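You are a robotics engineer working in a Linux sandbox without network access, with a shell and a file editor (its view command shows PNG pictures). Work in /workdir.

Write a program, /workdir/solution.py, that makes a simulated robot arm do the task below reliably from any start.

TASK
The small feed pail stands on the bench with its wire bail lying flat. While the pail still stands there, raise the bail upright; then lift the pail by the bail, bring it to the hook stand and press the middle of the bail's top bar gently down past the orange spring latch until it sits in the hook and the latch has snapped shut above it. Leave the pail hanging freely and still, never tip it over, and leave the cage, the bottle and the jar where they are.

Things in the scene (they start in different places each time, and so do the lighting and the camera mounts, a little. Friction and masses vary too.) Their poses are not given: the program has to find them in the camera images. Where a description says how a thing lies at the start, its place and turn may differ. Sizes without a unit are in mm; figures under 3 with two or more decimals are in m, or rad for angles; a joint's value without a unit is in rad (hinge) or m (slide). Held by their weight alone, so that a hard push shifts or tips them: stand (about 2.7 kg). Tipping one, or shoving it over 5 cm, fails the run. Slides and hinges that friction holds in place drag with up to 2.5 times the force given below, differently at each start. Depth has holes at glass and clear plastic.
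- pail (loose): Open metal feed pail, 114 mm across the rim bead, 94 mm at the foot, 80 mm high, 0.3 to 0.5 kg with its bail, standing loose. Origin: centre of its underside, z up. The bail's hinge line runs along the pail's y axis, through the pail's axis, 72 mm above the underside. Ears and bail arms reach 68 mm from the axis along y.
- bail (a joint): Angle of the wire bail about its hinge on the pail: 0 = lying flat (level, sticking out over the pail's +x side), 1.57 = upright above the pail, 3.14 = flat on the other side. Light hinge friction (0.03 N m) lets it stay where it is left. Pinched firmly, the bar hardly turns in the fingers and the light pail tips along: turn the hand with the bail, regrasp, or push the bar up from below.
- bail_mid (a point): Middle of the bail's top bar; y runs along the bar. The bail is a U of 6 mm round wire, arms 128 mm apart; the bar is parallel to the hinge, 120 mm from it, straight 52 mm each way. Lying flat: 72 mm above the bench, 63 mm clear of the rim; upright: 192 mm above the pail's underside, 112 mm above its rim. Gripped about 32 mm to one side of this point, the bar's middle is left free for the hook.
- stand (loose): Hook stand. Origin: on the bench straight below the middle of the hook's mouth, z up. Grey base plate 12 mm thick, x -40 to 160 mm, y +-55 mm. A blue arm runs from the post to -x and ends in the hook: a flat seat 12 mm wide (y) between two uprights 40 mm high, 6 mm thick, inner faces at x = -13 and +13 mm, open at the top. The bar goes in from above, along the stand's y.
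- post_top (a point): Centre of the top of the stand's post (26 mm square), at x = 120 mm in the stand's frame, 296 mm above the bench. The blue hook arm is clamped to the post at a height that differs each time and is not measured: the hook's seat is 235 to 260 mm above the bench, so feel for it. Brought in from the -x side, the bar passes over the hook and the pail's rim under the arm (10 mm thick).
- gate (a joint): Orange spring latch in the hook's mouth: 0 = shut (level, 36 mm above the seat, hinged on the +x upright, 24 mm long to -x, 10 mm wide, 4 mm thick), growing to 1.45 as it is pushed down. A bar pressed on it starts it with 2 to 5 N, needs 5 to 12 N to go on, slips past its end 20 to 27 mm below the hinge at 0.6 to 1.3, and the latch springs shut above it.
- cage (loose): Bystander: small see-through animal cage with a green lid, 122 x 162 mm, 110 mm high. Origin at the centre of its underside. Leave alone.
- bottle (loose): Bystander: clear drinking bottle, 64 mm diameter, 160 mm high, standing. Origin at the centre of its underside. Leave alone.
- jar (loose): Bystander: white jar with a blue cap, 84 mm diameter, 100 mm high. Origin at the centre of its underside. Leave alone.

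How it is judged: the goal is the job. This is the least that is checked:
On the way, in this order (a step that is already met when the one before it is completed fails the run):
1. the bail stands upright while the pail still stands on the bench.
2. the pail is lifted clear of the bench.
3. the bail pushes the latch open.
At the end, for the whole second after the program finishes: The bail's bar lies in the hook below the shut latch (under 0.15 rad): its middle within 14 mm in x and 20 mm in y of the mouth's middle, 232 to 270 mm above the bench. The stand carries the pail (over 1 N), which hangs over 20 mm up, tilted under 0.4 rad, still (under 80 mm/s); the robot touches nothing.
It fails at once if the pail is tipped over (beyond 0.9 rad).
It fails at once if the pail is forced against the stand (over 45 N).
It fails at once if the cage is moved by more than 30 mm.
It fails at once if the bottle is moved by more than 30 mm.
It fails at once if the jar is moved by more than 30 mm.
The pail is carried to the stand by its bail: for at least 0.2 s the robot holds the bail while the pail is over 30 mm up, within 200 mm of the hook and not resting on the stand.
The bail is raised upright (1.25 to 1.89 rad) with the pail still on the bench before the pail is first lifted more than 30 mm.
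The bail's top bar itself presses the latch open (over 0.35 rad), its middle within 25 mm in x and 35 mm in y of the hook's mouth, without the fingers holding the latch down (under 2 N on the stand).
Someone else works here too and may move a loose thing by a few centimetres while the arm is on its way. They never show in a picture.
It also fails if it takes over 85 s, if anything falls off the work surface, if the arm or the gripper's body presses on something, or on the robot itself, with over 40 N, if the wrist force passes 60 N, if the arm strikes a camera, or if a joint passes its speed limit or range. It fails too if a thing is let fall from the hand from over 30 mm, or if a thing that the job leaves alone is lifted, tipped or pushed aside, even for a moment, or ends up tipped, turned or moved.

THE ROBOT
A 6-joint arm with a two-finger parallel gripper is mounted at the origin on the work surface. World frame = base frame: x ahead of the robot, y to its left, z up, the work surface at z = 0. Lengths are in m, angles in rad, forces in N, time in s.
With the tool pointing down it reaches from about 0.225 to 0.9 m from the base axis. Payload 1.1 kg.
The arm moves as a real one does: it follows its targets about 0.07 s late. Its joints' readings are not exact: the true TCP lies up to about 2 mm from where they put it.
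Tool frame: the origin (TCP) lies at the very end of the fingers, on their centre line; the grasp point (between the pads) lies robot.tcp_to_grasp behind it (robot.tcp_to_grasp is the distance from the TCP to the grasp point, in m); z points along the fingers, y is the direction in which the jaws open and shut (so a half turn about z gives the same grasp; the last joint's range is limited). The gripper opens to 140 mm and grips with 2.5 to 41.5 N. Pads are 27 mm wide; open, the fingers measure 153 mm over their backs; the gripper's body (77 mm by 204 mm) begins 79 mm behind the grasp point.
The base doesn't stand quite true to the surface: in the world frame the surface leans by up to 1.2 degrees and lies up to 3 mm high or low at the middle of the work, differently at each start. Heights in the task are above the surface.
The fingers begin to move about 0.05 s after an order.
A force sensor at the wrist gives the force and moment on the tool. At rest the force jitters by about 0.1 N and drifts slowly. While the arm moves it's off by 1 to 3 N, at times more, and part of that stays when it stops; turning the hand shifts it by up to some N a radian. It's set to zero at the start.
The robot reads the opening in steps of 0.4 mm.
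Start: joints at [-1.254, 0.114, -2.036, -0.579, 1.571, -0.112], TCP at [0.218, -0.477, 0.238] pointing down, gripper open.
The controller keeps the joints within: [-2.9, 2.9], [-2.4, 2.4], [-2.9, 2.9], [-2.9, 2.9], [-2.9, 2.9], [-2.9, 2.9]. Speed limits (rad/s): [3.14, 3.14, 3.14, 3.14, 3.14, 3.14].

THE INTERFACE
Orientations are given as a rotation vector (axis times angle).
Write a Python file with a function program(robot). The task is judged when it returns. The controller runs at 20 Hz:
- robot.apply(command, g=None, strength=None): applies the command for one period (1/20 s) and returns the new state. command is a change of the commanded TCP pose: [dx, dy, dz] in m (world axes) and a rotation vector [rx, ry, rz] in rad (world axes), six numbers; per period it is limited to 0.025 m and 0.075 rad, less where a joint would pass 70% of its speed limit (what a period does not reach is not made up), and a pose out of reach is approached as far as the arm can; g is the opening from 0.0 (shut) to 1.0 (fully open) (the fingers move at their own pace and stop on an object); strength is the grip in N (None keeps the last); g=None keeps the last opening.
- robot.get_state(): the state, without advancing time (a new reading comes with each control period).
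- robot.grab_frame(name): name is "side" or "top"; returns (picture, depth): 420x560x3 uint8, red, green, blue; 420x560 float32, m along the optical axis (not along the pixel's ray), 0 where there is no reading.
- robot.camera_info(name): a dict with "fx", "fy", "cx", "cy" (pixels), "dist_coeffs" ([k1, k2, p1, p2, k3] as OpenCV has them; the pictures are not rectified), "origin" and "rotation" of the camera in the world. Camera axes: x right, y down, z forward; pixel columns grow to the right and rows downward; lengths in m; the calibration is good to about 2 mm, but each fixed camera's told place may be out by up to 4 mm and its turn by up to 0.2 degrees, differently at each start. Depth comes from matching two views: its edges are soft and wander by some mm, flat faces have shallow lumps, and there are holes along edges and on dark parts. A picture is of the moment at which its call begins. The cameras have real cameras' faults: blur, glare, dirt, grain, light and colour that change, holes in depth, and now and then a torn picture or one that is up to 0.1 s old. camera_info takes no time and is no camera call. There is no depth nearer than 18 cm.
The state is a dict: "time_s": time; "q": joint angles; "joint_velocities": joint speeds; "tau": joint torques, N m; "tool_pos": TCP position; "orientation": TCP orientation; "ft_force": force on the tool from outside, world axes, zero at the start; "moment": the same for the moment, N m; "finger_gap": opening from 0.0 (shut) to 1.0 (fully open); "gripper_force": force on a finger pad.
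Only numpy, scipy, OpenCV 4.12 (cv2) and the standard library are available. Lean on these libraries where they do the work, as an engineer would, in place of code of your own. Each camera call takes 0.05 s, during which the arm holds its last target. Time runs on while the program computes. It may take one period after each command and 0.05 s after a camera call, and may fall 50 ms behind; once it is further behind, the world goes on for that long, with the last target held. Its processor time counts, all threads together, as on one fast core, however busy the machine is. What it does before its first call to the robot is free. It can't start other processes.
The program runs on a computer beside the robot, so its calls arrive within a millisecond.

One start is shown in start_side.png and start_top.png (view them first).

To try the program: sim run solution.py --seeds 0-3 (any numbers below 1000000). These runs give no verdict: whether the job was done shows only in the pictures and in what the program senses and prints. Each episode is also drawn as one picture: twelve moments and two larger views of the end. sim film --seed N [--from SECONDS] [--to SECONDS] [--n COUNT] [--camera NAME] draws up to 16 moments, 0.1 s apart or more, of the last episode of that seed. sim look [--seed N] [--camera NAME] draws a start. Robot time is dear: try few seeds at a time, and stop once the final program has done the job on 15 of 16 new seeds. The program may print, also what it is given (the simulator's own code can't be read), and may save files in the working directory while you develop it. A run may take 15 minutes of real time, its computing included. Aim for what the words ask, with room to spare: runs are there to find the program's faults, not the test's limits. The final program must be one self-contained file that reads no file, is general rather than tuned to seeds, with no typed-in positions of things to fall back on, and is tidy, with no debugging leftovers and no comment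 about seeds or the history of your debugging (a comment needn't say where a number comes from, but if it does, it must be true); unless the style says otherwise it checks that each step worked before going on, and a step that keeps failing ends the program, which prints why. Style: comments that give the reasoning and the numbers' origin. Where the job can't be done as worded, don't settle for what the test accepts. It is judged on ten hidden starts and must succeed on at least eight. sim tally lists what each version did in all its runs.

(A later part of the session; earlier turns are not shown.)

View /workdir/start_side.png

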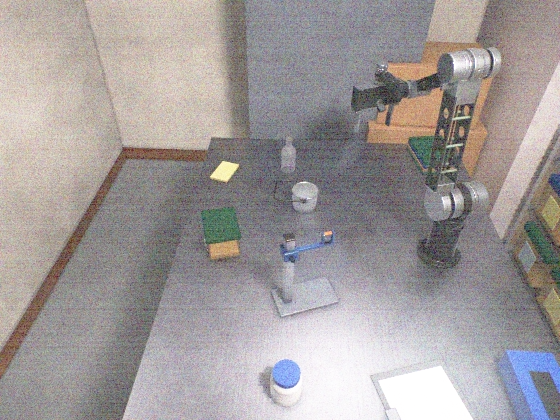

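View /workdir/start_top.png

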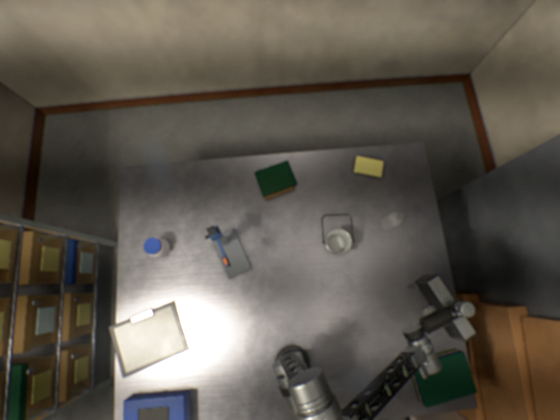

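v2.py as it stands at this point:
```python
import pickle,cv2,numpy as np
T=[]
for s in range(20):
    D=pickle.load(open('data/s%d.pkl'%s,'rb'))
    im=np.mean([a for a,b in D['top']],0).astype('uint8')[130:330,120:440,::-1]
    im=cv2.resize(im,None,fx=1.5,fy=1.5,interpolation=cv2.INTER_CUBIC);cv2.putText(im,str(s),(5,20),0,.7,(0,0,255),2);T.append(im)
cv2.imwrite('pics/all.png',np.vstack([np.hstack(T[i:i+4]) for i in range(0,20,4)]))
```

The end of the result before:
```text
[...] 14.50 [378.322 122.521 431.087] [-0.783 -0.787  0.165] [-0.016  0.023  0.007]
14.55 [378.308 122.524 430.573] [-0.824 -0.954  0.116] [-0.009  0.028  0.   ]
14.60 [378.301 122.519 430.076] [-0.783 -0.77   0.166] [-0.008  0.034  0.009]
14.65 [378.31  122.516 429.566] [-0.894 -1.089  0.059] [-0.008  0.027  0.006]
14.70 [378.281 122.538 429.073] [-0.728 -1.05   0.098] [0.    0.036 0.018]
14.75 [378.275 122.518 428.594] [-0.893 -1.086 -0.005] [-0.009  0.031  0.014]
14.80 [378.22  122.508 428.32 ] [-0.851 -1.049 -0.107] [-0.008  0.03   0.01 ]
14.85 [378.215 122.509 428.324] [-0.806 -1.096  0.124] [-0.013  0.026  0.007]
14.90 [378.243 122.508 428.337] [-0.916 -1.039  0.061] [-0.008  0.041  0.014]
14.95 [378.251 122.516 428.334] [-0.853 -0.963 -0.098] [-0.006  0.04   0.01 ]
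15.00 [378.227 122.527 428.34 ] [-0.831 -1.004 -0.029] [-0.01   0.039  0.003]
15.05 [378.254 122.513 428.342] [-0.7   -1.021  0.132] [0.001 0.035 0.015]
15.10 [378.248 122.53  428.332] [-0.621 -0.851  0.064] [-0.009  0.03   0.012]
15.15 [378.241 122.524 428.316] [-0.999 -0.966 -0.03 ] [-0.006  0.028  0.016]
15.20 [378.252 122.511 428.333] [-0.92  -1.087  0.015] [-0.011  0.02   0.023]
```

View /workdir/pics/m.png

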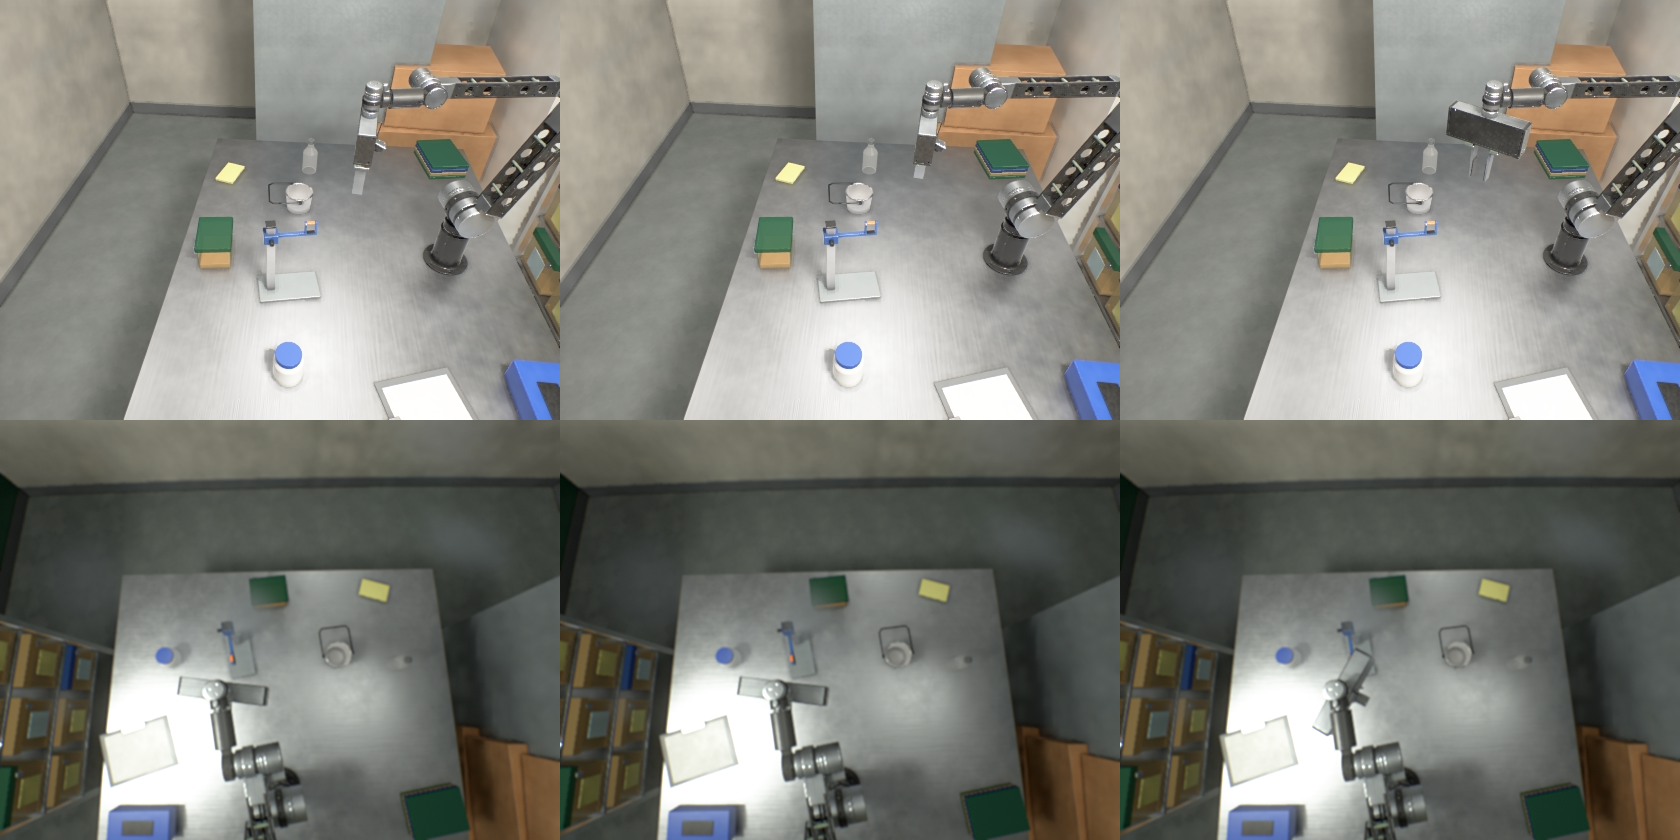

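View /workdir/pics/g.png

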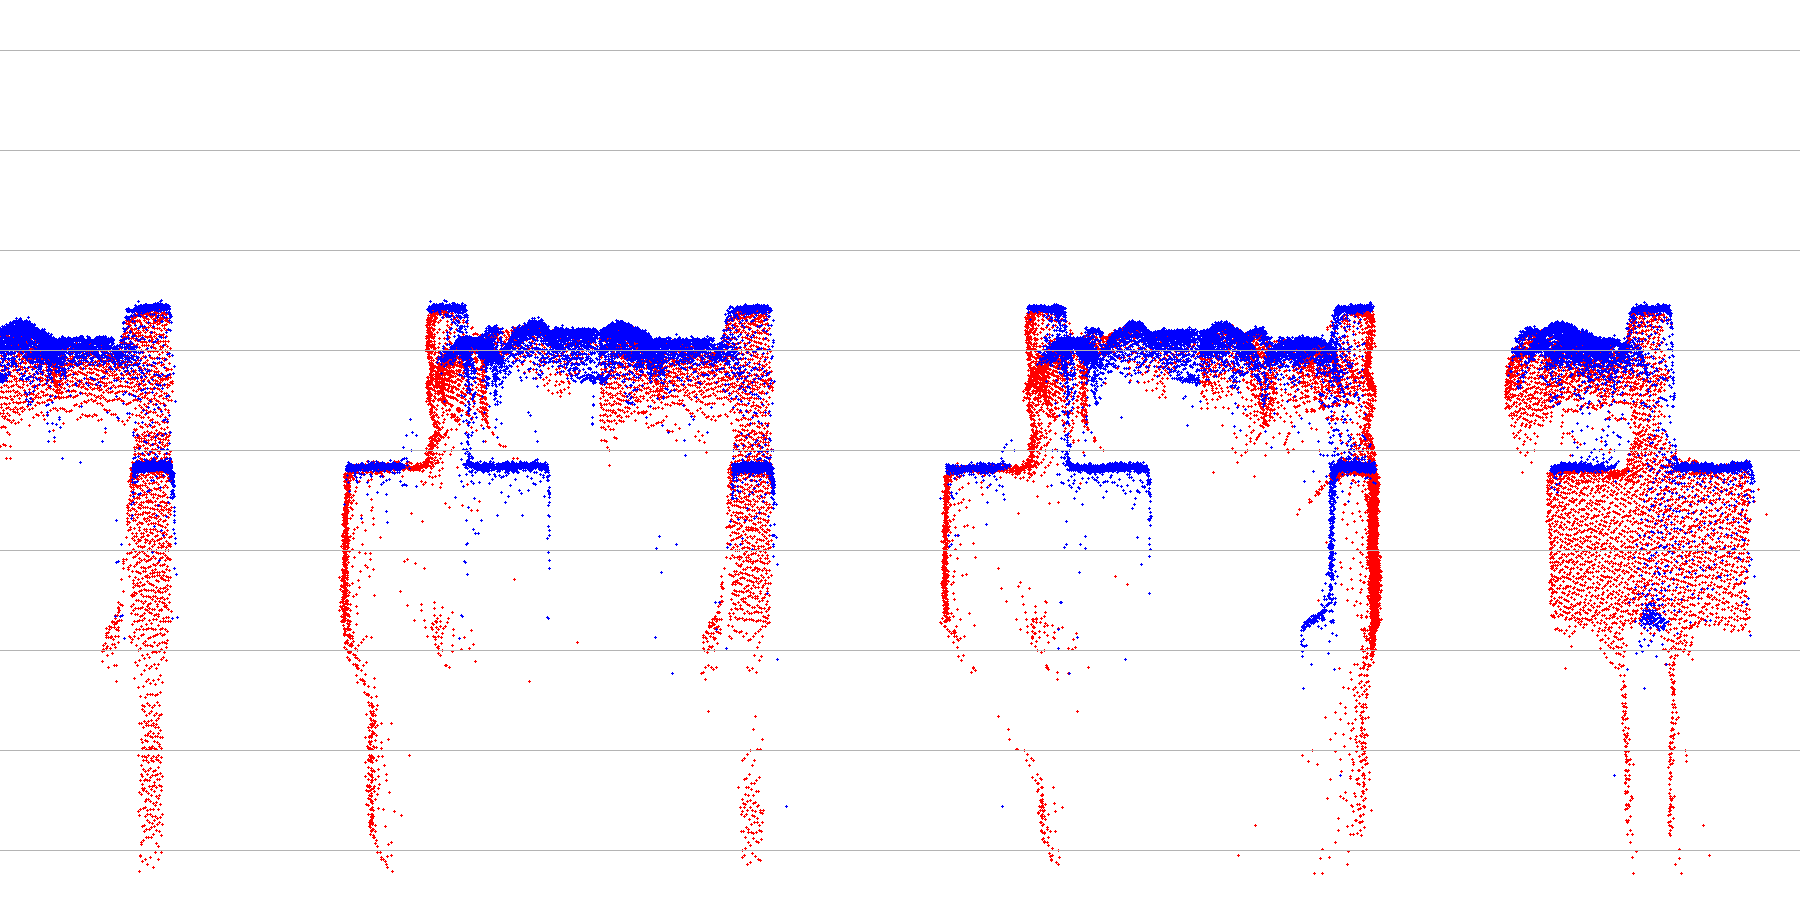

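```bash
cd /workdir; cat > vis.py <<'E'
import cv2
import numpy as np
from scipy import ndimage
from scipy.optimize import least_squares
from scipy.spatial.transform import Rotation

cv2.setNumThreads(1)

# ---------------------------------------------------------------- sizes (m), from the task sheet
RIM_R, FOOT_R, RIM_Z = 0.057, 0.047, 0.080
HINGE_Z, BAIL_R, BAIL_HALF, BAR_HALF, WIRE_R = 0.072, 0.120, 0.064, 0.052, 0.003
POST_X, POST_TOP = 0.120, 0.296
SEAT_MIN, SEAT_MAX = 0.235, 0.260
HOOK_OUTER, HOOK_HEIGHT, LATCH_Z = 0.019, 0.040, 0.036


class Failure(Exception):
    """A step did not work; the message says why."""


def rot_z(angle):
    c, s = np.cos(angle), np.sin(angle)
    return np.array([[c, -s, 0], [s, c, 0], [0, 0, 1.0]])


def wrap(angle):
    return (angle + np.pi) % (2 * np.pi) - np.pi


# ---------------------------------------------------------------- shapes, as clouds of surface points
SPACING = 0.0015


def span(a, b):
    return np.linspace(a, b, int(np.ceil(abs(b - a) / SPACING)) + 1)


def box(x0, x1, half_y, z0, z1):
    """Top and sides of a box that is symmetric in y."""
    x, y, z = np.meshgrid(span(x0, x1), span(-half_y, half_y), span(z0, z1), indexing="ij")
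    shell = np.ones(x.shape, bool)
    shell[1:-1, 1:-1, :-1] = False
    return np.column_stack([x[shell], y[shell], z[shell]])


def ring(radius, z):
    a = span(0, 2 * np.pi * radius) / radius
    return np.column_stack([radius * np.cos(a), radius * np.sin(a), np.full(a.size, z)])


def bail_line():
    """Centre line of the flat bail, relative to the middle of its hinge."""
    bend = BAIL_R - (BAIL_HALF - BAR_HALF)
    corners = np.array([[0, -BAIL_HALF, 0], [bend, -BAIL_HALF, 0], [BAIL_R, -BAR_HALF, 0],
                        [BAIL_R, BAR_HALF, 0], [bend, BAIL_HALF, 0], [0, BAIL_HALF, 0]])
    return np.vstack([np.linspace(a, b, int(np.linalg.norm(b - a) / SPACING))
                      for a, b in zip(corners, corners[1:])])


BAIL_LINE = bail_line()
BAIL_WIRE = np.vstack([BAIL_LINE + sign * 0.8 * WIRE_R * axis for axis in np.eye(3) for sign in (-1, 1)])
PAIL_BODY = np.vstack([ring(np.interp(z, [0, RIM_Z], [FOOT_R, RIM_R - 0.002]), z) for z in span(0, RIM_Z)]
                      + [ring(r, RIM_Z) for r in span(RIM_R - 0.004, RIM_R)]
                      + [ring(r, 0.003) for r in span(0.001, FOOT_R)])
STAND_FIXED = np.vstack([box(-0.040, 0.160, 0.055, 0.0, 0.012),
                         box(POST_X - 0.013, POST_X + 0.013, 0.013, 0.012, POST_TOP)])
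# Heights relative to the seat. The clamp round the post is not on the sheet: sized from the pictures.
STAND_ARM = np.vstack([box(-HOOK_OUTER, POST_X, 0.006, -0.010, 0.0),
                       box(-HOOK_OUTER, -0.013, 0.006, 0.0, HOOK_HEIGHT),
                       box(0.013, HOOK_OUTER, 0.006, 0.0, HOOK_HEIGHT),
                       box(-0.011, 0.013, 0.005, LATCH_Z - 0.002, LATCH_Z + 0.002),
                       box(POST_X - 0.021, POST_X + 0.021, 0.021, -0.022, 0.012)])


def place(points, pose):
    return points @ rot_z(pose[2]).T + [pose[0], pose[1], 0]


def pail_shape(pose):
    """pose = x, y, yaw, bail angle, height of the underside."""
    c, s = np.cos(pose[3]), np.sin(pose[3])
    bail = BAIL_WIRE @ np.array([[c, 0, s], [0, 1, 0], [-s, 0, c]]) + [0, 0, HINGE_Z]
    return place(np.vstack([PAIL_BODY, bail]), pose) + [0, 0, pose[4]]


def stand_shape(pose):
    """pose = x, y, yaw, height of the seat."""
    return place(np.vstack([STAND_FIXED, STAND_ARM + [0, 0, pose[3]]]), pose)


# ---------------------------------------------------------------- cameras
class Camera:
    def __init__(self, info):
        self.f = np.array([info["fx"], info["fy"]])
        self.c = np.array([info["cx"], info["cy"]])
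        self.k1 = info["dist_coeffs"][0]
        self.origin = np.array(info["origin"], float)
        self.axes = Rotation.from_rotvec(info["rotation"]).as_matrix()
        pixels = np.dstack(np.meshgrid(np.arange(560.0), np.arange(420.0)))
        matrix = np.array([[self.f[0], 0, self.c[0]], [0, self.f[1], self.c[1]], [0, 0, 1]])
        ideal = cv2.undistortPoints(pixels.reshape(-1, 1, 2), matrix, np.asarray(info["dist_coeffs"], float))
        self.rays = np.dstack([ideal.reshape(420, 560, 2), np.ones((420, 560))])

    def cloud(self, depth):
        return self.origin + (self.rays * depth[..., None]) @ self.axes.T

    def project(self, points):
        p = (points - self.origin) @ self.axes
        x, y = p[:, 0] / p[:, 2], p[:, 1] / p[:, 2]
        scale = 1 + self.k1 * (x * x + y * y)
        return x * scale * self.f[0] + self.c[0], y * scale * self.f[1] + self.c[1]

    def bench_plane(self, depth):
        p = self.cloud(depth)[::3, ::3].reshape(-1, 3)
        reach = np.hypot(p[:, 0], p[:, 1])
        p = p[(abs(p[:, 2]) < 0.03) & (p[:, 0] > 0.15) & (reach < 0.85)]
        rows = np.column_stack([p[:, :2], np.ones(len(p))])
        return least_squares(lambda w: rows @ w - p[:, 2], np.zeros(3), jac=lambda w: rows,
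                             loss="cauchy", f_scale=0.003).x

    def move_into(self, plane):
        axes, origin = bench_frame(plane)
        self.origin = axes.T @ (self.origin - origin)
        self.axes = axes.T @ self.axes


def bench_frame(plane):
    normal = np.array([-plane[0], -plane[1], 1.0])
    tilt, _ = Rotation.align_vectors([normal / np.linalg.norm(normal)], [[0, 0, 1.0]])
    return tilt.as_matrix(), np.array([0, 0, plane[2]])


def steady_depth(depths):
    """Per-pixel median of the readings there are; 0 where most frames have none."""
    stack = np.sort(np.array(depths), axis=0)
    count = (stack > 0).sum(axis=0)
    n = len(stack)
    low = np.minimum(n - count + (count - 1) // 2, n - 1)
    high = np.minimum(n - count + count // 2, n - 1)
    median = (np.take_along_axis(stack, low[None], 0) + np.take_along_axis(stack, high[None], 0))[0] / 2
    return np.where(2 * count >= n, median, 0)


class View:
    def __init__(self, camera, depth):
        self.camera = camera
        self.valid = depth > 0
        self.points = camera.cloud(depth)
        self.height = np.where(self.valid, np.maximum(self.points[..., 2], -0.005), 0).astype(np.float32)


FINE=3
BLUR=0.9
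FAT=3
def render(camera, points, window):
    u0, v0, w, h = window
    u, v = camera.project(points)
    col = np.clip((u - u0 + 0.5) * FINE, 0, w * FINE - 1).astype(int)
    row = np.clip((v - v0 + 0.5) * FINE, 0, h * FINE - 1).astype(int)
    image = np.zeros(h * FINE * w * FINE, np.float32)
    np.maximum.at(image, row * (w * FINE) + col, points[:, 2].astype(np.float32))
    image = cv2.dilate(image.reshape(h * FINE, -1), np.ones((FAT, FAT), np.uint8))
    return cv2.GaussianBlur(cv2.resize(image, (w, h), interpolation=cv2.INTER_AREA), (0, 0), BLUR)


def squash(height):
    return np.arcsinh(height / 0.04)


class Patch:
    def __init__(self, view, points, slack):
        self.camera = view.camera
        u, v = self.camera.project(points)
        pad = 6 + slack * self.camera.f[0] / np.linalg.norm(points.mean(0) - self.camera.origin)
        u0, u1 = np.clip([u.min() - pad, u.max() + pad], [0, 8], [552, 560]).astype(int)
        v0, v1 = np.clip([v.min() - pad, v.max() + pad], [0, 8], [412, 420]).astype(int)
        self.window = (u0, v0, u1 - u0, v1 - v0)
        crop = np.s_[v0:v1, u0:u1]
        p, valid = view.points[crop], view.valid[crop]
        margin = 0.02 + slack
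        inside = ((p > points.min(0) - margin) & (p < points.max(0) + [margin, margin, 0.02])).all(axis=2)
        foreign = (~valid | (~inside & (p[..., 2] > 0.02))).astype(np.uint8)
        foreign = cv2.morphologyEx(foreign, cv2.MORPH_OPEN, np.ones((5, 5), np.uint8))
        self.weight = (valid & (cv2.dilate(foreign, np.ones((5, 5), np.uint8)) == 0)).astype(np.float32)
        self.seen = squash(view.height[crop])

    def draw(self, points):
        return squash(render(self.camera, points, self.window))

    def residual(self, points, blur):
        error = (self.draw(points) - self.seen) * self.weight
        return (cv2.GaussianBlur(error, (0, 0), blur) if blur else error).ravel()


def fit(views, shape, pose, steps, slack=0.01, blurs=(2, 2, 1, 0, 0, 0)):
    pose, steps = np.array(pose, float), np.array(steps, float)
    patches = [Patch(view, shape(pose), slack) for view in views]
    moves = np.diag(steps)[steps > 0]

    def residual(p, blur):
        points = shape(p)
        return np.concatenate([patch.residual(points, blur) for patch in patches])

    for blur in blurs:
        r = residual(pose, blur)
        jac = np.column_stack([(residual(pose + m, blur) - residual(pose - m, blur)) / 2 for m in moves])
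        weighted = jac.T / (1 + (r / 0.5) ** 2)
        hessian = weighted @ jac
        pose -= np.clip(np.linalg.solve(hessian + 1e-3 * np.eye(len(moves)), weighted @ r), -8, 8) @ moves
    return pose, patches


CELL = 0.004
def plan_view(view, low, high):
    p = view.points[view.valid & (view.height > low) & (view.height < high)]
    edges = np.arange(-1, 1 + CELL / 2, CELL)
    return (np.histogram2d(p[:, 0], p[:, 1], [edges, edges])[0] > 0).astype(np.float32)


def search(view, low, high, there, not_there):
    """Coarse x, y, yaw"""
    grid = cv2.dilate(plan_view(view, low, high), np.ones((2, 2), np.uint8))
    grid = cv2.GaussianBlur(grid[250:], (0, 0), 1.0)
    half = 40
    best = (-np.inf, None)
    for yaw in np.arange(0, 2 * np.pi, np.radians(8)):
        kernel = np.zeros((2 * half + 1, 2 * half + 1), np.float32)
        for points, sign in ((there, 1), (not_there, -1)):
            cells = np.round(points @ rot_z(yaw).T / CELL).astype(int) + half
            np.add.at(kernel, (cells[:, 0], cells[:, 1]), sign / len(points))
        _, score, _, (j, i) = cv2.minMaxLoc(cv2.filter2D(grid, -1, kernel, borderType=cv2.BORDER_CONSTANT))
        if score > best[0]:
            best = (score, [i * CELL, j * CELL - 1, wrap(yaw)])
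    return best
PAIL_THERE=np.vstack([ring(0.054,0),BAIL_LINE])
PAIL_NOT=np.vstack([ring(0.02,0),box(0.075,0.1,0.04,0,0)[::4],ring(0.075,0)[ring(0.075,0)[:,0]<-.02]])
STAND_THERE=np.vstack([box(-0.017,0.12,0.003,0,0),box(0.102,0.138,0.018,0,0)])
STAND_NOT=np.vstack([box(-0.03,0.08,0.003,0,0)+[0,s*0.022,0] for s in(-1,1)]+[ring(.035,0)[ring(.035,0)[:,0]<0],ring(.038,0)[ring(.038,0)[:,0]>0]+[.12,0,0]])
E
cat > t.py <<'E'
import pickle,time,sys
import vis
from vis import *
np.set_printoptions(precision=1,suppress=True,linewidth=190,sign=' ')
def load(s):
    D=pickle.load(open('data/s%d.pkl'%s,'rb'));V=[];PL=[]
    for n in('top','side'):
        c=Camera(D[n+'_info']);d=steady_depth([b for a,b in D[n]]);pl=c.bench_plane(d);c.move_into(pl);V.append(View(c,d));PL.append(pl)
    return V,PL
if __name__=='__main__':
  T=[];DP=[];DS=[]
  for s in range(20):
    V,PL=load(s);t=time.process_time()
    a,p=search(V[0],.02,.1,PAIL_THERE,PAIL_NOT);b,q=search(V[0],.2,.32,STAND_THERE,STAND_NOT);t1=time.process_time()
    ps=[.002,.002,.02,0,0];ss=[.002,.002,.02,.002]
    P,pp=fit(V,pail_shape,p+[0,0],ps);S,sp=fit(V,stand_shape,q+[.248],ss);t2=time.process_time()
    dp=np.subtract(*[fit([v],pail_shape,P,ps)[0] for v in V])[:3]*1000;ds=np.subtract(*[fit([v],stand_shape,S,ss)[0] for v in V])*1000
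    DP.append(dp);DS.append(ds)
    print(s,'%.2f %.2f t %.2f %.2f'%(a,b,t1-t,t2-t1),(PL[0]-PL[1])@[.5,0,1]*1000//.1/10,(PL[0]-PL[1])[:2]*1000,P[:3]*1000,S*1000,dp,ds)
    if s<6:
        row=[]
        for pa,pts in [(x,pail_shape(P)) for x in pp]+[(x,stand_shape(S)) for x in sp]:
            im=np.vstack([pa.seen/3,pa.draw(pts)/3,.5+(pa.seen-pa.draw(pts))/2]);im=cv2.applyColorMap((im.clip(0,1)*255).astype('uint8'),cv2.COLORMAP_TURBO);im[np.tile(pa.weight,(3,1))==0]=0
            row.append(cv2.resize(im,(220,600),interpolation=0))
        T.append(np.hstack(row))
  print(np.mean(DP,0),np.std(DP,0),np.mean(DS,0),np.std(DS,0))
  cv2.imwrite('pics/r.png',np.vstack([np.hstack(T[i:i+2]) for i in(0,2,4)]))
E
OMP_NUM_THREADS=1 python3 t.py
```

View /workdir/pics/r.png

```text
0 0.87 0.91 t 1.00 0.34 -1.9 [ 3.1 -0.5] [ 530.7 -246.4   81. ] [ 490.   166.7  194.   252.3] [ 4.1 -1.1 -3.3] [ 8.2 -1.7 33.7 -2.9]
1 0.84 0.82 t 1.02 0.33 -4.6 [ 1.6  3.8] [  507.7   119.4  1676.6] [ 560.1 -148.8  -75.5  251.6] [ -3.    7.8 -44.8] [  1.6  11.8 -60.5 -12.3]
2 0.82 0.90 t 1.04 0.32 -0.9 [ 0.  -1.8] [ 597.2 -377.6 2767.2] [ 438.5  332.5 -330.7  253. ] [ -3.7  -5.6 -22. ] [ -0.4   2.6  -9.2 -20.4]
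3 0.79 0.89 t 1.04 0.29 -3.7 [ 0.3  1.3] [  562.5    71.   1236.1] [ 436.5 -340.7 -288.5  247.6] [  1.9   5.8  27.3] [  4.5   3.  -10.1 -11.3]
4 0.82 0.90 t 1.06 0.30 -4.1 [-0.6 -2.7] [ 566.4 -262.6 1773.4] [ 523.4  155.  -263.7  248.7] [ -4.1   1.  -66.4] [ 0.5  4.4 -1.  -4.3]
5 0.82 0.89 t 0.90 0.27 4.6 [-2.4 -2.1] [  633.4   258.2  2815.4] [ 502.2 -264.9 -376.   261.5] [ -0.4   2.8 -11.5] [  0.1   8.6 -51.9 -12.4]
6 0.90 0.89 t 1.05 0.32 11.4 [-3.  -2.6] [  517.2  -187.4 -1408.5] [ 509.9  320.6 -125.4  238.1] [-4.6  4.1 43.1] [ -3.    3.6 -25.5 -10.3]
7 0.78 0.86 t 0.97 0.33 -1.5 [ 2.3 -1.4] [ 580.6  277.1 -583.8] [ 506.4 -248.8  245.7  252.8] [-4.7 -2.5 40. ] [ -1.6  -4.5  61.9 -13.7]
8 0.86 0.86 t 0.76 0.24 -5.0 [ 1.2  2.4] [ 449.3 -144.2  402.2] [545.5 142.5 -89.1 244.4] [  2.    1.6  37.1] [ 2.8 -2.7 35.9  5.4]
9 0.75 0.90 t 0.95 0.27 10.0 [ 2.5 -3.4] [  566.2   424.9 -1785.2] [ 494.3 -208.8  352.3  262.8] [  6.6   2.4 -13.1] [  4.6   1.   -5.6 -17.7]
10 0.81 0.88 t 0.96 0.32 4.7 [ 1.1  0.2] [ 539.9 -324.3  184.3] [ 411.8  131.5  278.9  242.1] [   2.2    0.8  103.9] [  1.6   0.1  -2.9 -23.3]
11 0.81 0.89 t 1.25 0.43 1.3 [ 1.  -3.3] [ 603.3 -168.1 3057.2] [ 463.9  199.8 -281.7  248.4] [ -5.9   0.9 -60.4] [ -8.5   7.1  42.1 -29. ]
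12 0.83 0.87 t 1.22 0.43 -5.4 [ 2.7  3.1] [ 409.6  225.8  384.8] [ 393.  -159.5 -285.9  254.4] [  2.5  -0.2 131.6] [ -2.6  -0.8   3.2 -15. ]
13 0.83 0.87 t 0.98 0.28 -7.0 [ 5.  -0.9] [  647.9   164.8 -2480.1] [ 531.  -134.7 -395.7  259.7] [  10.6   -3.3 -101. ] [  9.1   0.9 -29.9  -5.7]
14 0.78 0.88 t 0.94 0.26 -2.5 [-1.2  0.4] [  457.5   340.6  2716.7] [ 481.3 -163.7  152.9  248.6] [  -6.1    3.5 -106.7] [ -2.   -4.5  39.1 -23.1]
15 0.78 0.87 t 0.79 0.26 3.8 [ 0.5  1.2] [ 521.  -319.3  640.2] [ 438.8  236.6 -126.5  248. ] [   5.6    2.9  119.9] [  3.3   8.6 -10.4 -10.5]
16 0.81 0.90 t 0.97 0.31 -3.0 [-1.5 -1.8] [ 480.9  196.6  221.7] [ 400.9 -171.6  258.4  248.3] [-4.3 -0.2 56.8] [ -5.3   6.8 -40.9  -9.6]
17 0.77 0.85 t 1.29 0.23 -6.9 [-2.2  2.3] [ 490.7 -334.2 1870.3] [ 439.6  333.2  109.   253.1] [ -7.7   6.3 -53. ] [ -6.7   9.5  -2.1 -13.1]
18 0.86 0.88 t 0.95 0.31 6.4 [-0.6 -0.8] [ 531.7  242.9 -687.6] [ 462.6 -108.7   54.   252.2] [-1.5 -1.9 63.9] [  0.7  -4.8  43.9 -11.7]
19 0.76 0.85 t 1.07 0.30 -5.2 [-0.3  1.5] [ 577.3  179.1 -246.3] [ 507.9 -274.9   35.1  255.6] [-2.1  4.7 24.9] [ -3.2   7.3   8.4 -14.8]
[-0.6  1.5  8.3] [  4.8   3.3  67. ] [  0.2   2.8   0.9 -12.8] [  4.4   5.   32.7   7.6]
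```

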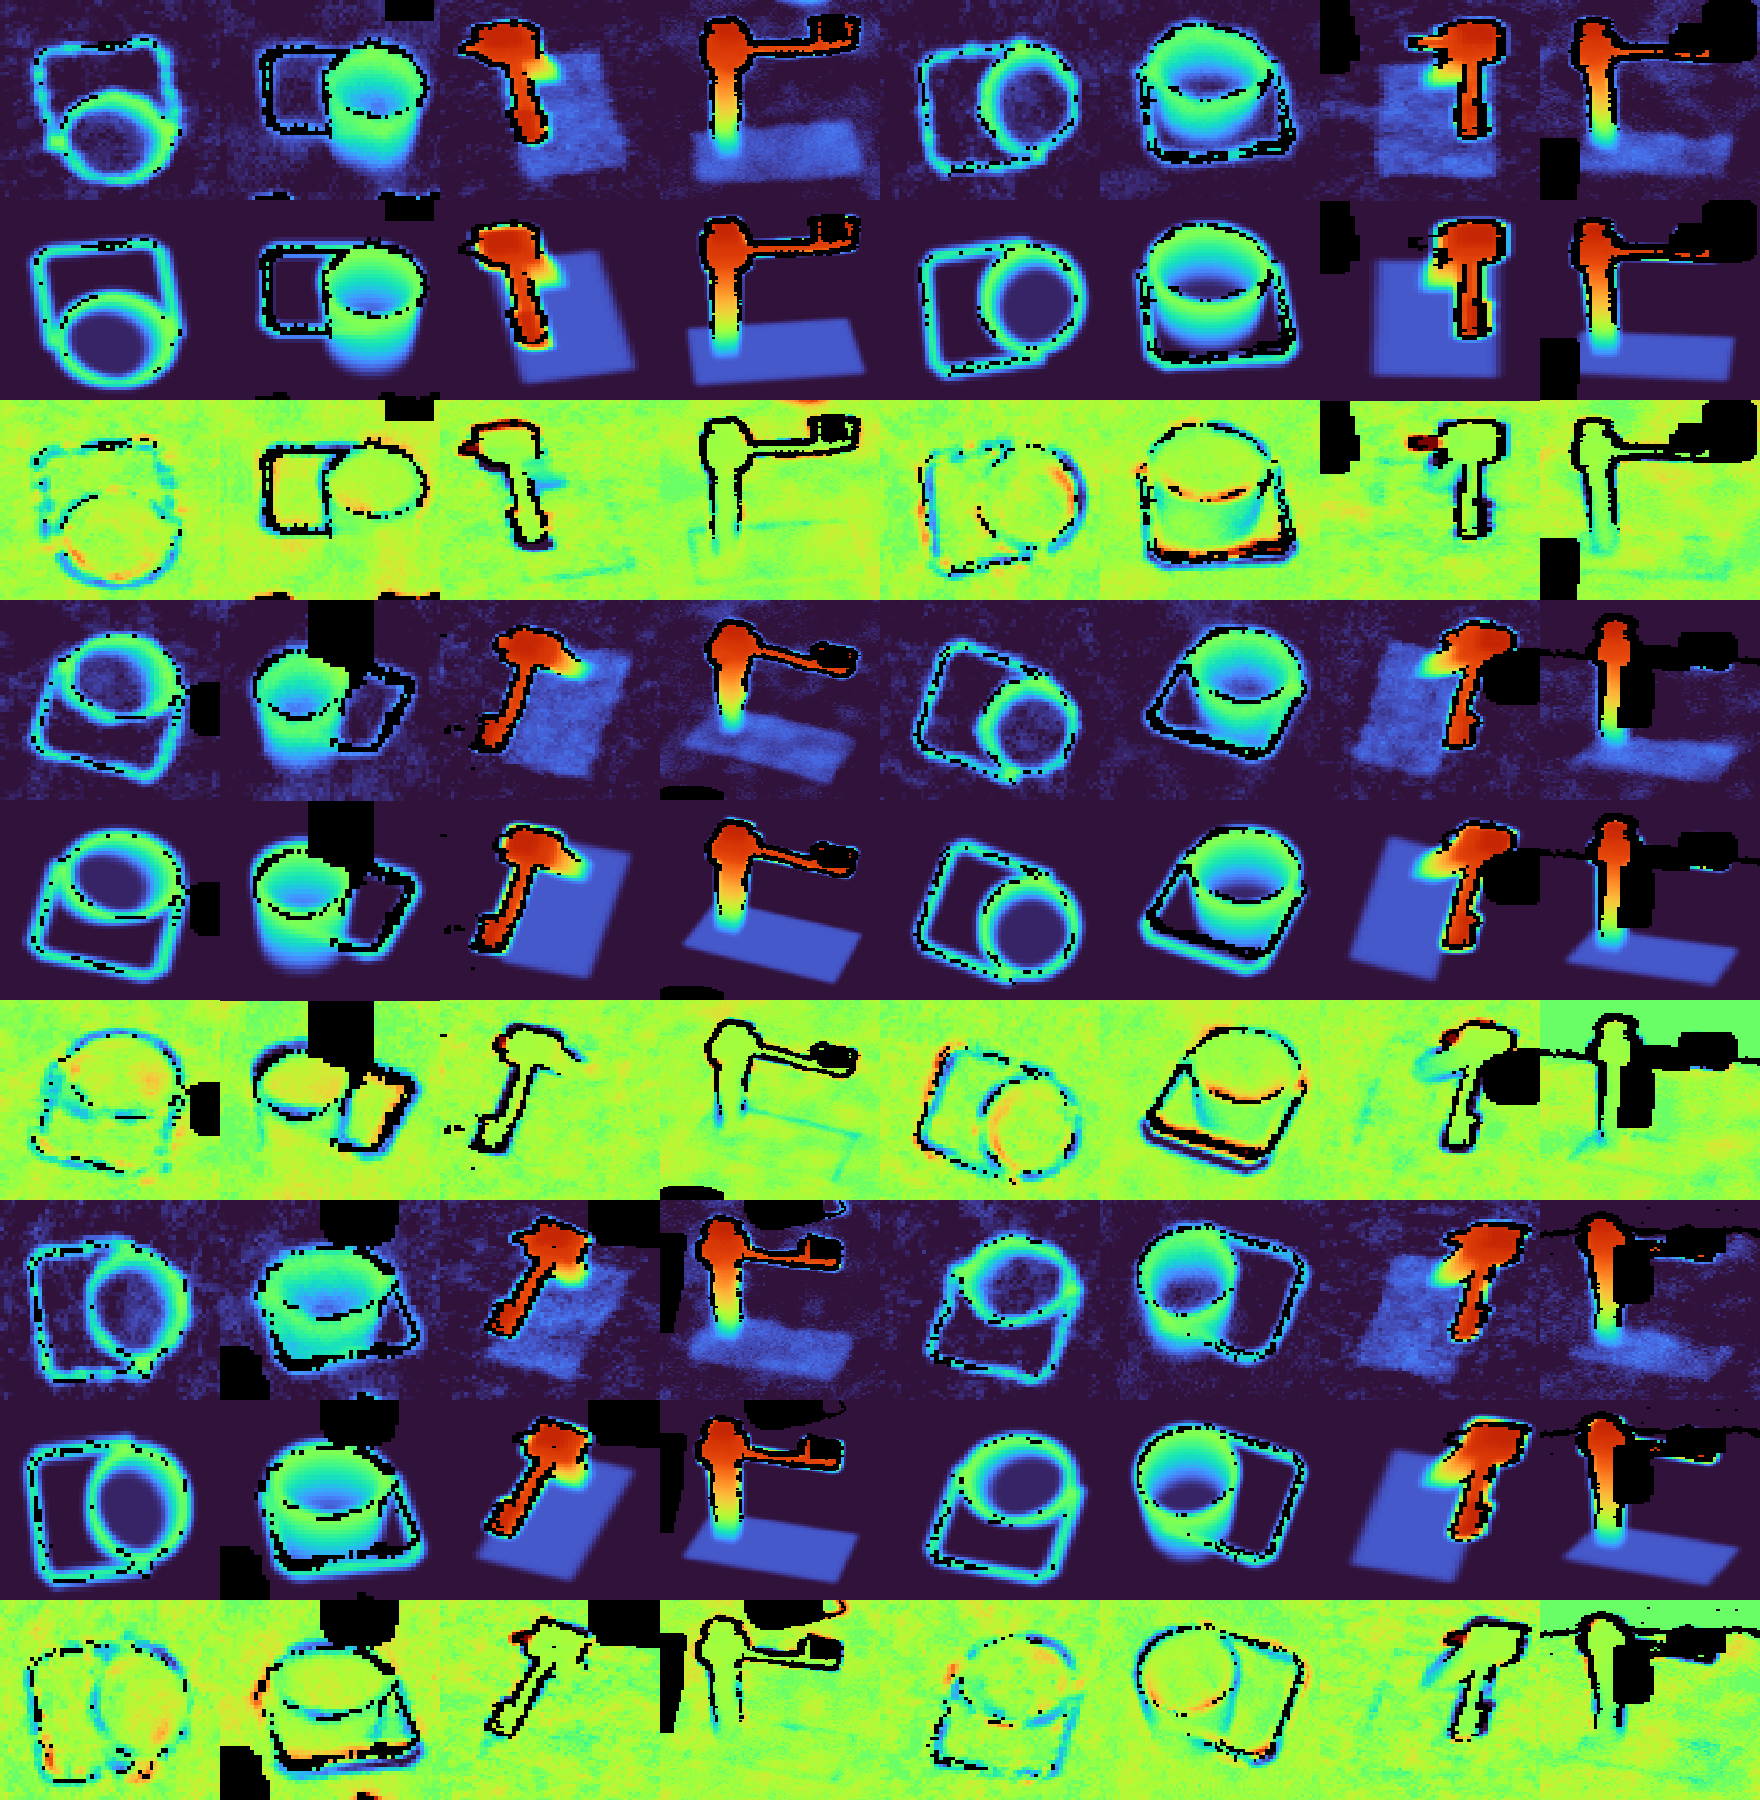

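```bash
cd /workdir; cat > t2.py <<'E'
from t import *
from scipy.optimize import minimize
DP=[];T=[];Z=[];DD=[]
for s in range(20):
    V,PL=load(s);D=pickle.load(open('data/s%d.pkl'%s,'rb'))
    a,p=search(V[0],.02,.1,PAIL_THERE,PAIL_NOT)
    P,pp=fit(V,pail_shape,p+[0,0],[.002,.002,.02,0,0])
    line=BAIL_LINE[BAIL_LINE[:,0]>.02][::2]+[0,0,HINGE_Z]
    out=[];sc=[];row=[]
    for v,n,pa in zip(V,('top','side'),pp):
        g=np.mean([a for a,b in D[n]],0).mean(2).astype('f4');g=np.log(g+10)
        r=cv2.GaussianBlur(g,(0,0),2.2)-cv2.GaussianBlur(g,(0,0),.8)
        def f(x):
            q=P[:3]+x*[.001,.001,.01];q[:2]-=0.08*x[2]*.01*np.array([-np.sin(P[2]),np.cos(P[2])])
            u,w=v.camera.project(place(line,q));return -ndimage.map_coordinates(r,[w,u],order=1).mean(),q
        G=np.array(np.meshgrid(*[np.arange(-8,9,2.)]*3)).reshape(3,-1).T
        x=min(G,key=lambda x:f(x)[0]);x=minimize(lambda x:f(x)[0],x,method='Nelder-Mead',options=dict(initial_simplex=x+np.vstack([np.zeros(3),np.eye(3)]),xatol=.05)).x
        out.append(x);sc.append(-f(x)[0]*100)
        u0,v0,w,h=pa.window;im=cv2.resize((128+r[v0:v0+h,u0:u0+w]*800).clip(0,255).astype('uint8'),(190,190),interpolation=cv2.INTER_CUBIC);im=cv2.cvtColor(im,8)
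        for a,b in zip(*v.camera.project(place(line[::5],f(x)[1]))):cv2.circle(im,(int((a-u0+.5)*190/w),int((b-v0+.5)*190/h)),1,(0,0,255),-1)
        row.append(im)
    T.append(np.hstack(row));DP.append(out[0]-out[1]);DD.append((out[0]+out[1])/2);Z.append([pl@[.5,0,1]*1000 for pl in PL])
    print(s,out[0],out[1],np.array(sc),np.array(Z[-1]),PL[0][:2]*1000)
print(np.mean(DP,0),np.std(DP,0),np.mean(DD,0),np.std(DD,0),np.mean(Z,0),np.cov(np.array(Z).T))
cv2.imwrite('pics/r.png',np.vstack([np.hstack(T[i:i+4]) for i in range(0,20,4)]))
E
OMP_NUM_THREADS=1 python3 t2.py
```

View /workdir/pics/r.png

```text
0 [ 1.7  1.5  1.6] [-6.   0.4  0.1] [ 10.6  10.5] [-0.   1.8] [-1.4 12.9]
1 [-0.9  3.7  0.8] [ 0.4 -7.6  2.3] [  8.3  16. ] [-2.8  1.7] [-18.1   3.1]
2 [ 1.2 -0.4 -3.5] [ 5.1  2.1 -2.3] [ 11.6  13.1] [-1.3 -0.5] [  5.5  14.4]
3 [-0.5  2.7  2.2] [ -4.3 -13.9  -2. ] [  7.4  16.7] [-7.6 -3.9] [ 18.4   3.6]
4 [-1.6 -1.8  1.4] [  3.5 -15.4   4.5] [ 10.8  17.3] [-3.4  0.6] [-13.6  -3.5]
5 [ 0.7  1.9  0.5] [ 1.  -3.6  1.8] [  8.5  21.6] [-1.9 -6.6] [-1.9 17.9]
6 [-1.2  0.9 -0.1] [ 1.1 -5.8 -1.7] [ 11.1  17.6] [ 11.6   0.1] [-15.1   0.5]
7 [-2.9  1.  -1.5] [ 1.3 -0.8 -0.4] [  8.4  15.3] [-2.6 -1.2] [ 10.3  16. ]
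8 [ 0.7  0.1  1.5] [-2.7 -0.3  3.9] [ 12.7  14.2] [ 0.3  5.2] [-8.  -0.6]
9 [ 2.6  5.6  3.7] [-2.2 -9.2  1.3] [  4.2  24.1] [ 1.5 -8.6] [-14.6  -6.6]
10 [ 0.4  1.5  3.7] [-6.5  6.5  9.3] [ 8.3  4.3] [ 2.2 -2.6] [-15.7  10.6]
11 [-0.8  2.  -3.9] [ 7.5 -1.5 -3.1] [  4.   14.7] [-1.9 -3.2] [ 5.  -6.8]
12 [ 0.3  4.6  4.9] [-3.  -5.9 -0.5] [ 11.   23.7] [-1.1  4.2] [13.1 -6.6]
13 [ 2.7  3.  -3.3] [-6.8 -4.9 -0.4] [  8.4  19.3] [-0.4  6.5] [-10.4   5.9]
14 [-2.5  4.7  1.4] [ 2.  -6.   3.3] [  9.7  15.2] [ 0.1  2.6] [ 6.6 -7.6]
15 [-2.2  4.5 11.5] [-11.4 -14.7   1. ] [  2.8  11.1] [-3.  -6.8] [-0.2 17.6]
16 [-3.5  2.2  1.1] [ 1.9 -1.3 -0.3] [ 10.8  20.3] [ 1.7  4.6] [-4.6 -9.7]
17 [-0.1 -0.6 -2.5] [  6.  -11.4   1.3] [ 9.6  9.7] [-1.7  5.1] [  1.7  18.1]
18 [-0.2  2.5  3.6] [ 1.6 -2.3 -2.4] [  7.6  12.5] [ 2.2 -4.3] [ 15.5   6. ]
19 [-2.3  4.6  2.2] [ 1.4 -3.6 -0.1] [ 10.3  20.8] [-6.6 -1.4] [  9.9  11.9]
[ 0.1  7.2  0.5] [ 5.4  6.2  3.8] [-0.5 -1.4  1. ] [ 2.3  2.8  2.5] [-0.7 -0.3] [[ 15.1   2. ]
 [  2.   19.3]]
```

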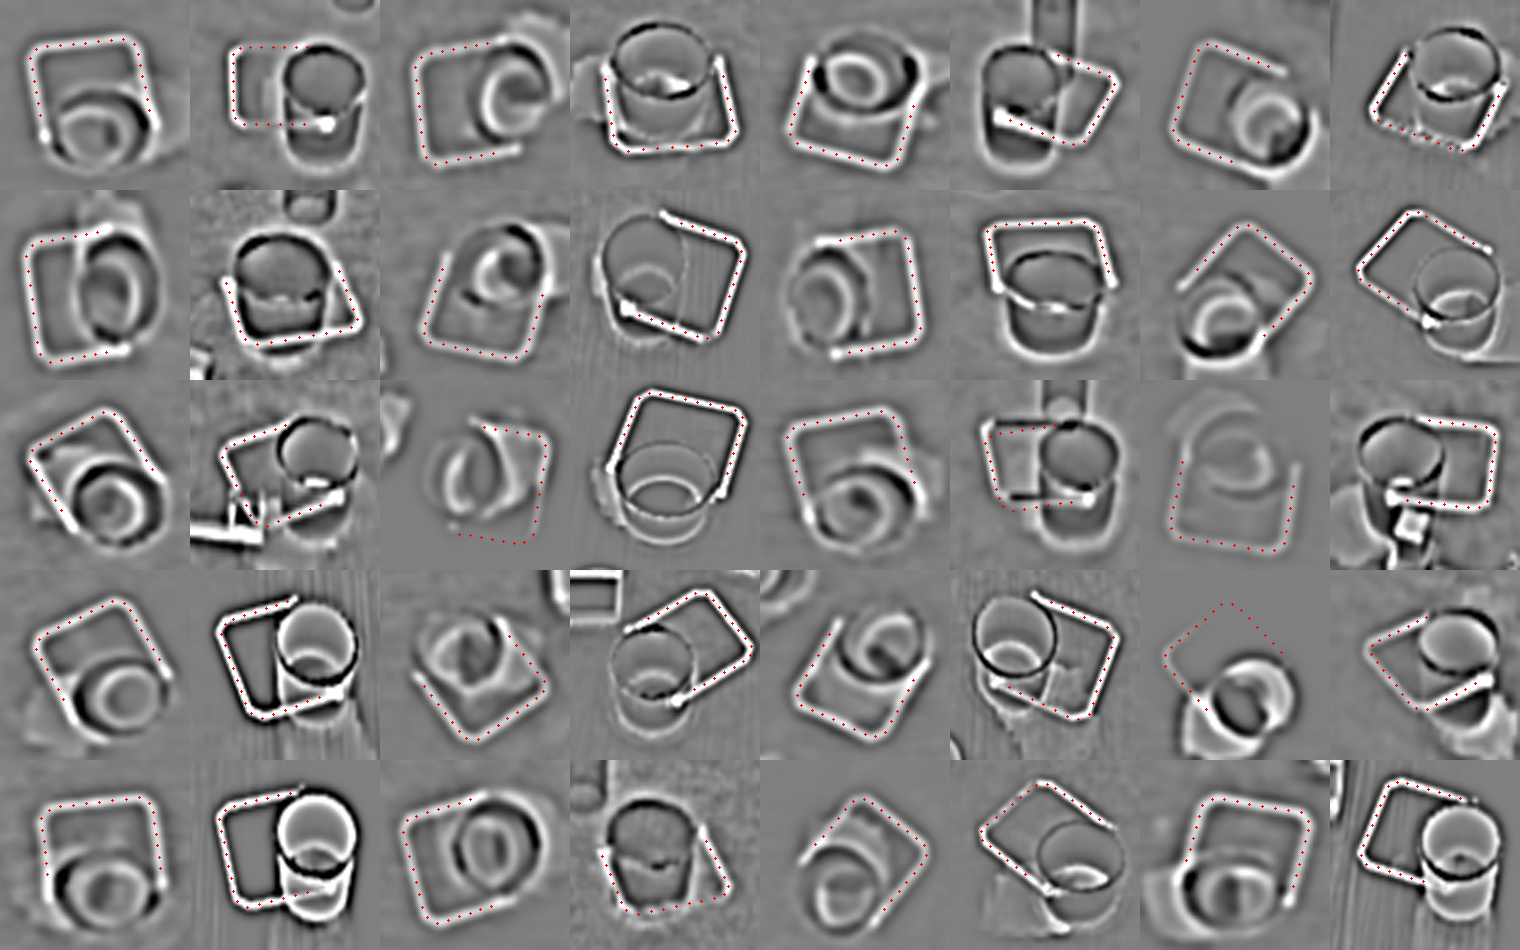

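```bash
cd /workdir; cat > t3.py <<'E'
from t import *
from scipy.optimize import minimize
DP=[];A=[]
for s in range(20):
    V,PL=load(s);D=pickle.load(open('data/s%d.pkl'%s,'rb'))
    a,p=search(V[0],.02,.1,PAIL_THERE,PAIL_NOT)
    P,pp=fit(V,pail_shape,p+[0,0.05],[.002,.002,.02,0.02,0][:5]) if 0 else fit(V,pail_shape,p+[0.05,0],[.002,.002,.02,0.02,0])
    Ps=[fit([v],pail_shape,P,[.002,.002,.02,0,0])[0] for v in V]
    L=BAIL_LINE[::2]
    R=[]
    for n in ('top','side'):
        g=np.mean([a for a,b in D[n]],0).mean(2).astype('f4');g=np.log(g+10)
        R.append(np.tanh((cv2.GaussianBlur(g,(0,0),2.2)-cv2.GaussianBlur(g,(0,0),.8))/.15))
    def f(x):
        t=0
        for v,r,q0,sg in zip(V,R,Ps,(1,-1)):
            q=np.r_[q0[:2]+(x[2:4] if sg>0 else x[4:6])*.001,P[2]+x[0]*.01];an=P[3]+x[1]*.01
            c,sn=np.cos(an),np.sin(an)
            u,w=v.camera.project(place(L@np.array([[c,0,sn],[0,1,0],[-sn,0,c]])+[0,0,HINGE_Z],q));t-=ndimage.map_coordinates(r,[w,u],order=1).mean()
        return t+.002*(x[2:]**2).sum()
    x=minimize(f,np.zeros(6),method='Powell').x
    d=(Ps[0]-Ps[1])[:3]*1000;DP.append(np.r_[d,d[:2]+x[2:4]-x[4:6]]);A.append(x)
    print(s,'%.3f'%P[3],x,DP[-1])
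print(np.mean(DP,0),np.std(DP,0),np.mean(A,0),np.std(A,0))
E
OMP_NUM_THREADS=1 python3 t3.py
```

```text
0 -0.013 [ 4.1  1.4  0.4 -1.3 -1.3 -1.9] [ 4.3 -0.5 -0.1  6.  -0. ]
1 0.080 [ 0.5 -2.5  0.6  0.3 -0.3 -0.2] [ -2.6   3.6 -22.6  -1.7   4.1]
2 0.009 [-4.1  4.9 -0.5 -1.1 -0.4 -0.1] [ -3.6  -5.5 -11.   -3.8  -6.5]
3 0.062 [ 0.9  1.4 -0.4 -0.1 -0.3  1.1] [ 2.1  7.8  6.3  2.1  6.5]
4 0.116 [ 2.1  1.4 -0.1  0.3  0.2 -0.1] [ -4.6  -2.5 -32.8  -4.9  -2.2]
5 0.035 [ 0.2  0.8  0.3 -0.3  0.7 -0.4] [-0.1  2.5 18.9 -0.5  2.6]
6 0.023 [-1.3  0.7  0.9  0.5 -1.  -0. ] [-4.6  2.5 40.3 -2.7  3. ]
7 -0.003 [ 0.5  2.2  0.2  2.  -1.2 -0.3] [-4.8 -2.4 41.8 -3.4 -0. ]
8 0.015 [ 2.6 -0.6  0.9 -1.5  0.2 -0.9] [  1.9   1.6  21.4   2.6   1. ]
9 0.044 [ 0.6  5.4 -1.6  1.7  0.8  0.5] [ 6.4  1.5 -9.9  4.   2.8]
10 0.095 [ 4.5 -1.7 -0.  -2.5 -1.1  1.9] [ 1.5  0.6 -9.8  2.6 -3.8]
11 -0.011 [-5.8  3.9  0.1 -1.1  2.4 -2.2] [ -5.7   0.9 -72.7  -8.    2. ]
12 0.119 [ 1.   0.9 -1.   0.1  0.6 -0.6] [ 0.6 -1.4 28.2 -1.  -0.7]
13 -0.021 [-5.5 11.9 -1.5  0.7  1.7 -0.9] [  10.6   -3.3 -115.3    7.3   -1.6]
14 0.124 [ 1.6 -1.1  0.9  0.1  0.5  0.5] [-5.1  2.6  6.  -4.6  2.2]
15 0.150 [ 3.2 -0.2 -0.1 -0.2  1.6 -1.3] [ 4.6  1.9 -4.7  2.9  3. ]
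16 0.038 [ 0.6  0.7 -0.6  1.1  0.6  0.1] [-5.  -0.8 29.  -6.2  0.2]
17 0.073 [-0.8  0.   0.  -0.2 -0.1 -0.3] [ -6.3   1.4 -19.2  -6.2   1.5]
18 0.053 [ 0.8  2.  -0.9  0.8 -0.1 -0.2] [-1.2 -2.2 18.1 -2.1 -1.1]
19 0.026 [ 0.4 -1.2 -0.7  1.2  0.7 -1.3] [-2.1  4.3  6.3 -3.5  6.9]
[-0.7  0.6 -4.1 -1.1  1. ] [  4.5   3.   36.6   4.2   3.1] [ 0.3  1.5 -0.2  0.   0.2 -0.3] [ 2.7  3.1  0.7  1.1  1.   0.9]
```

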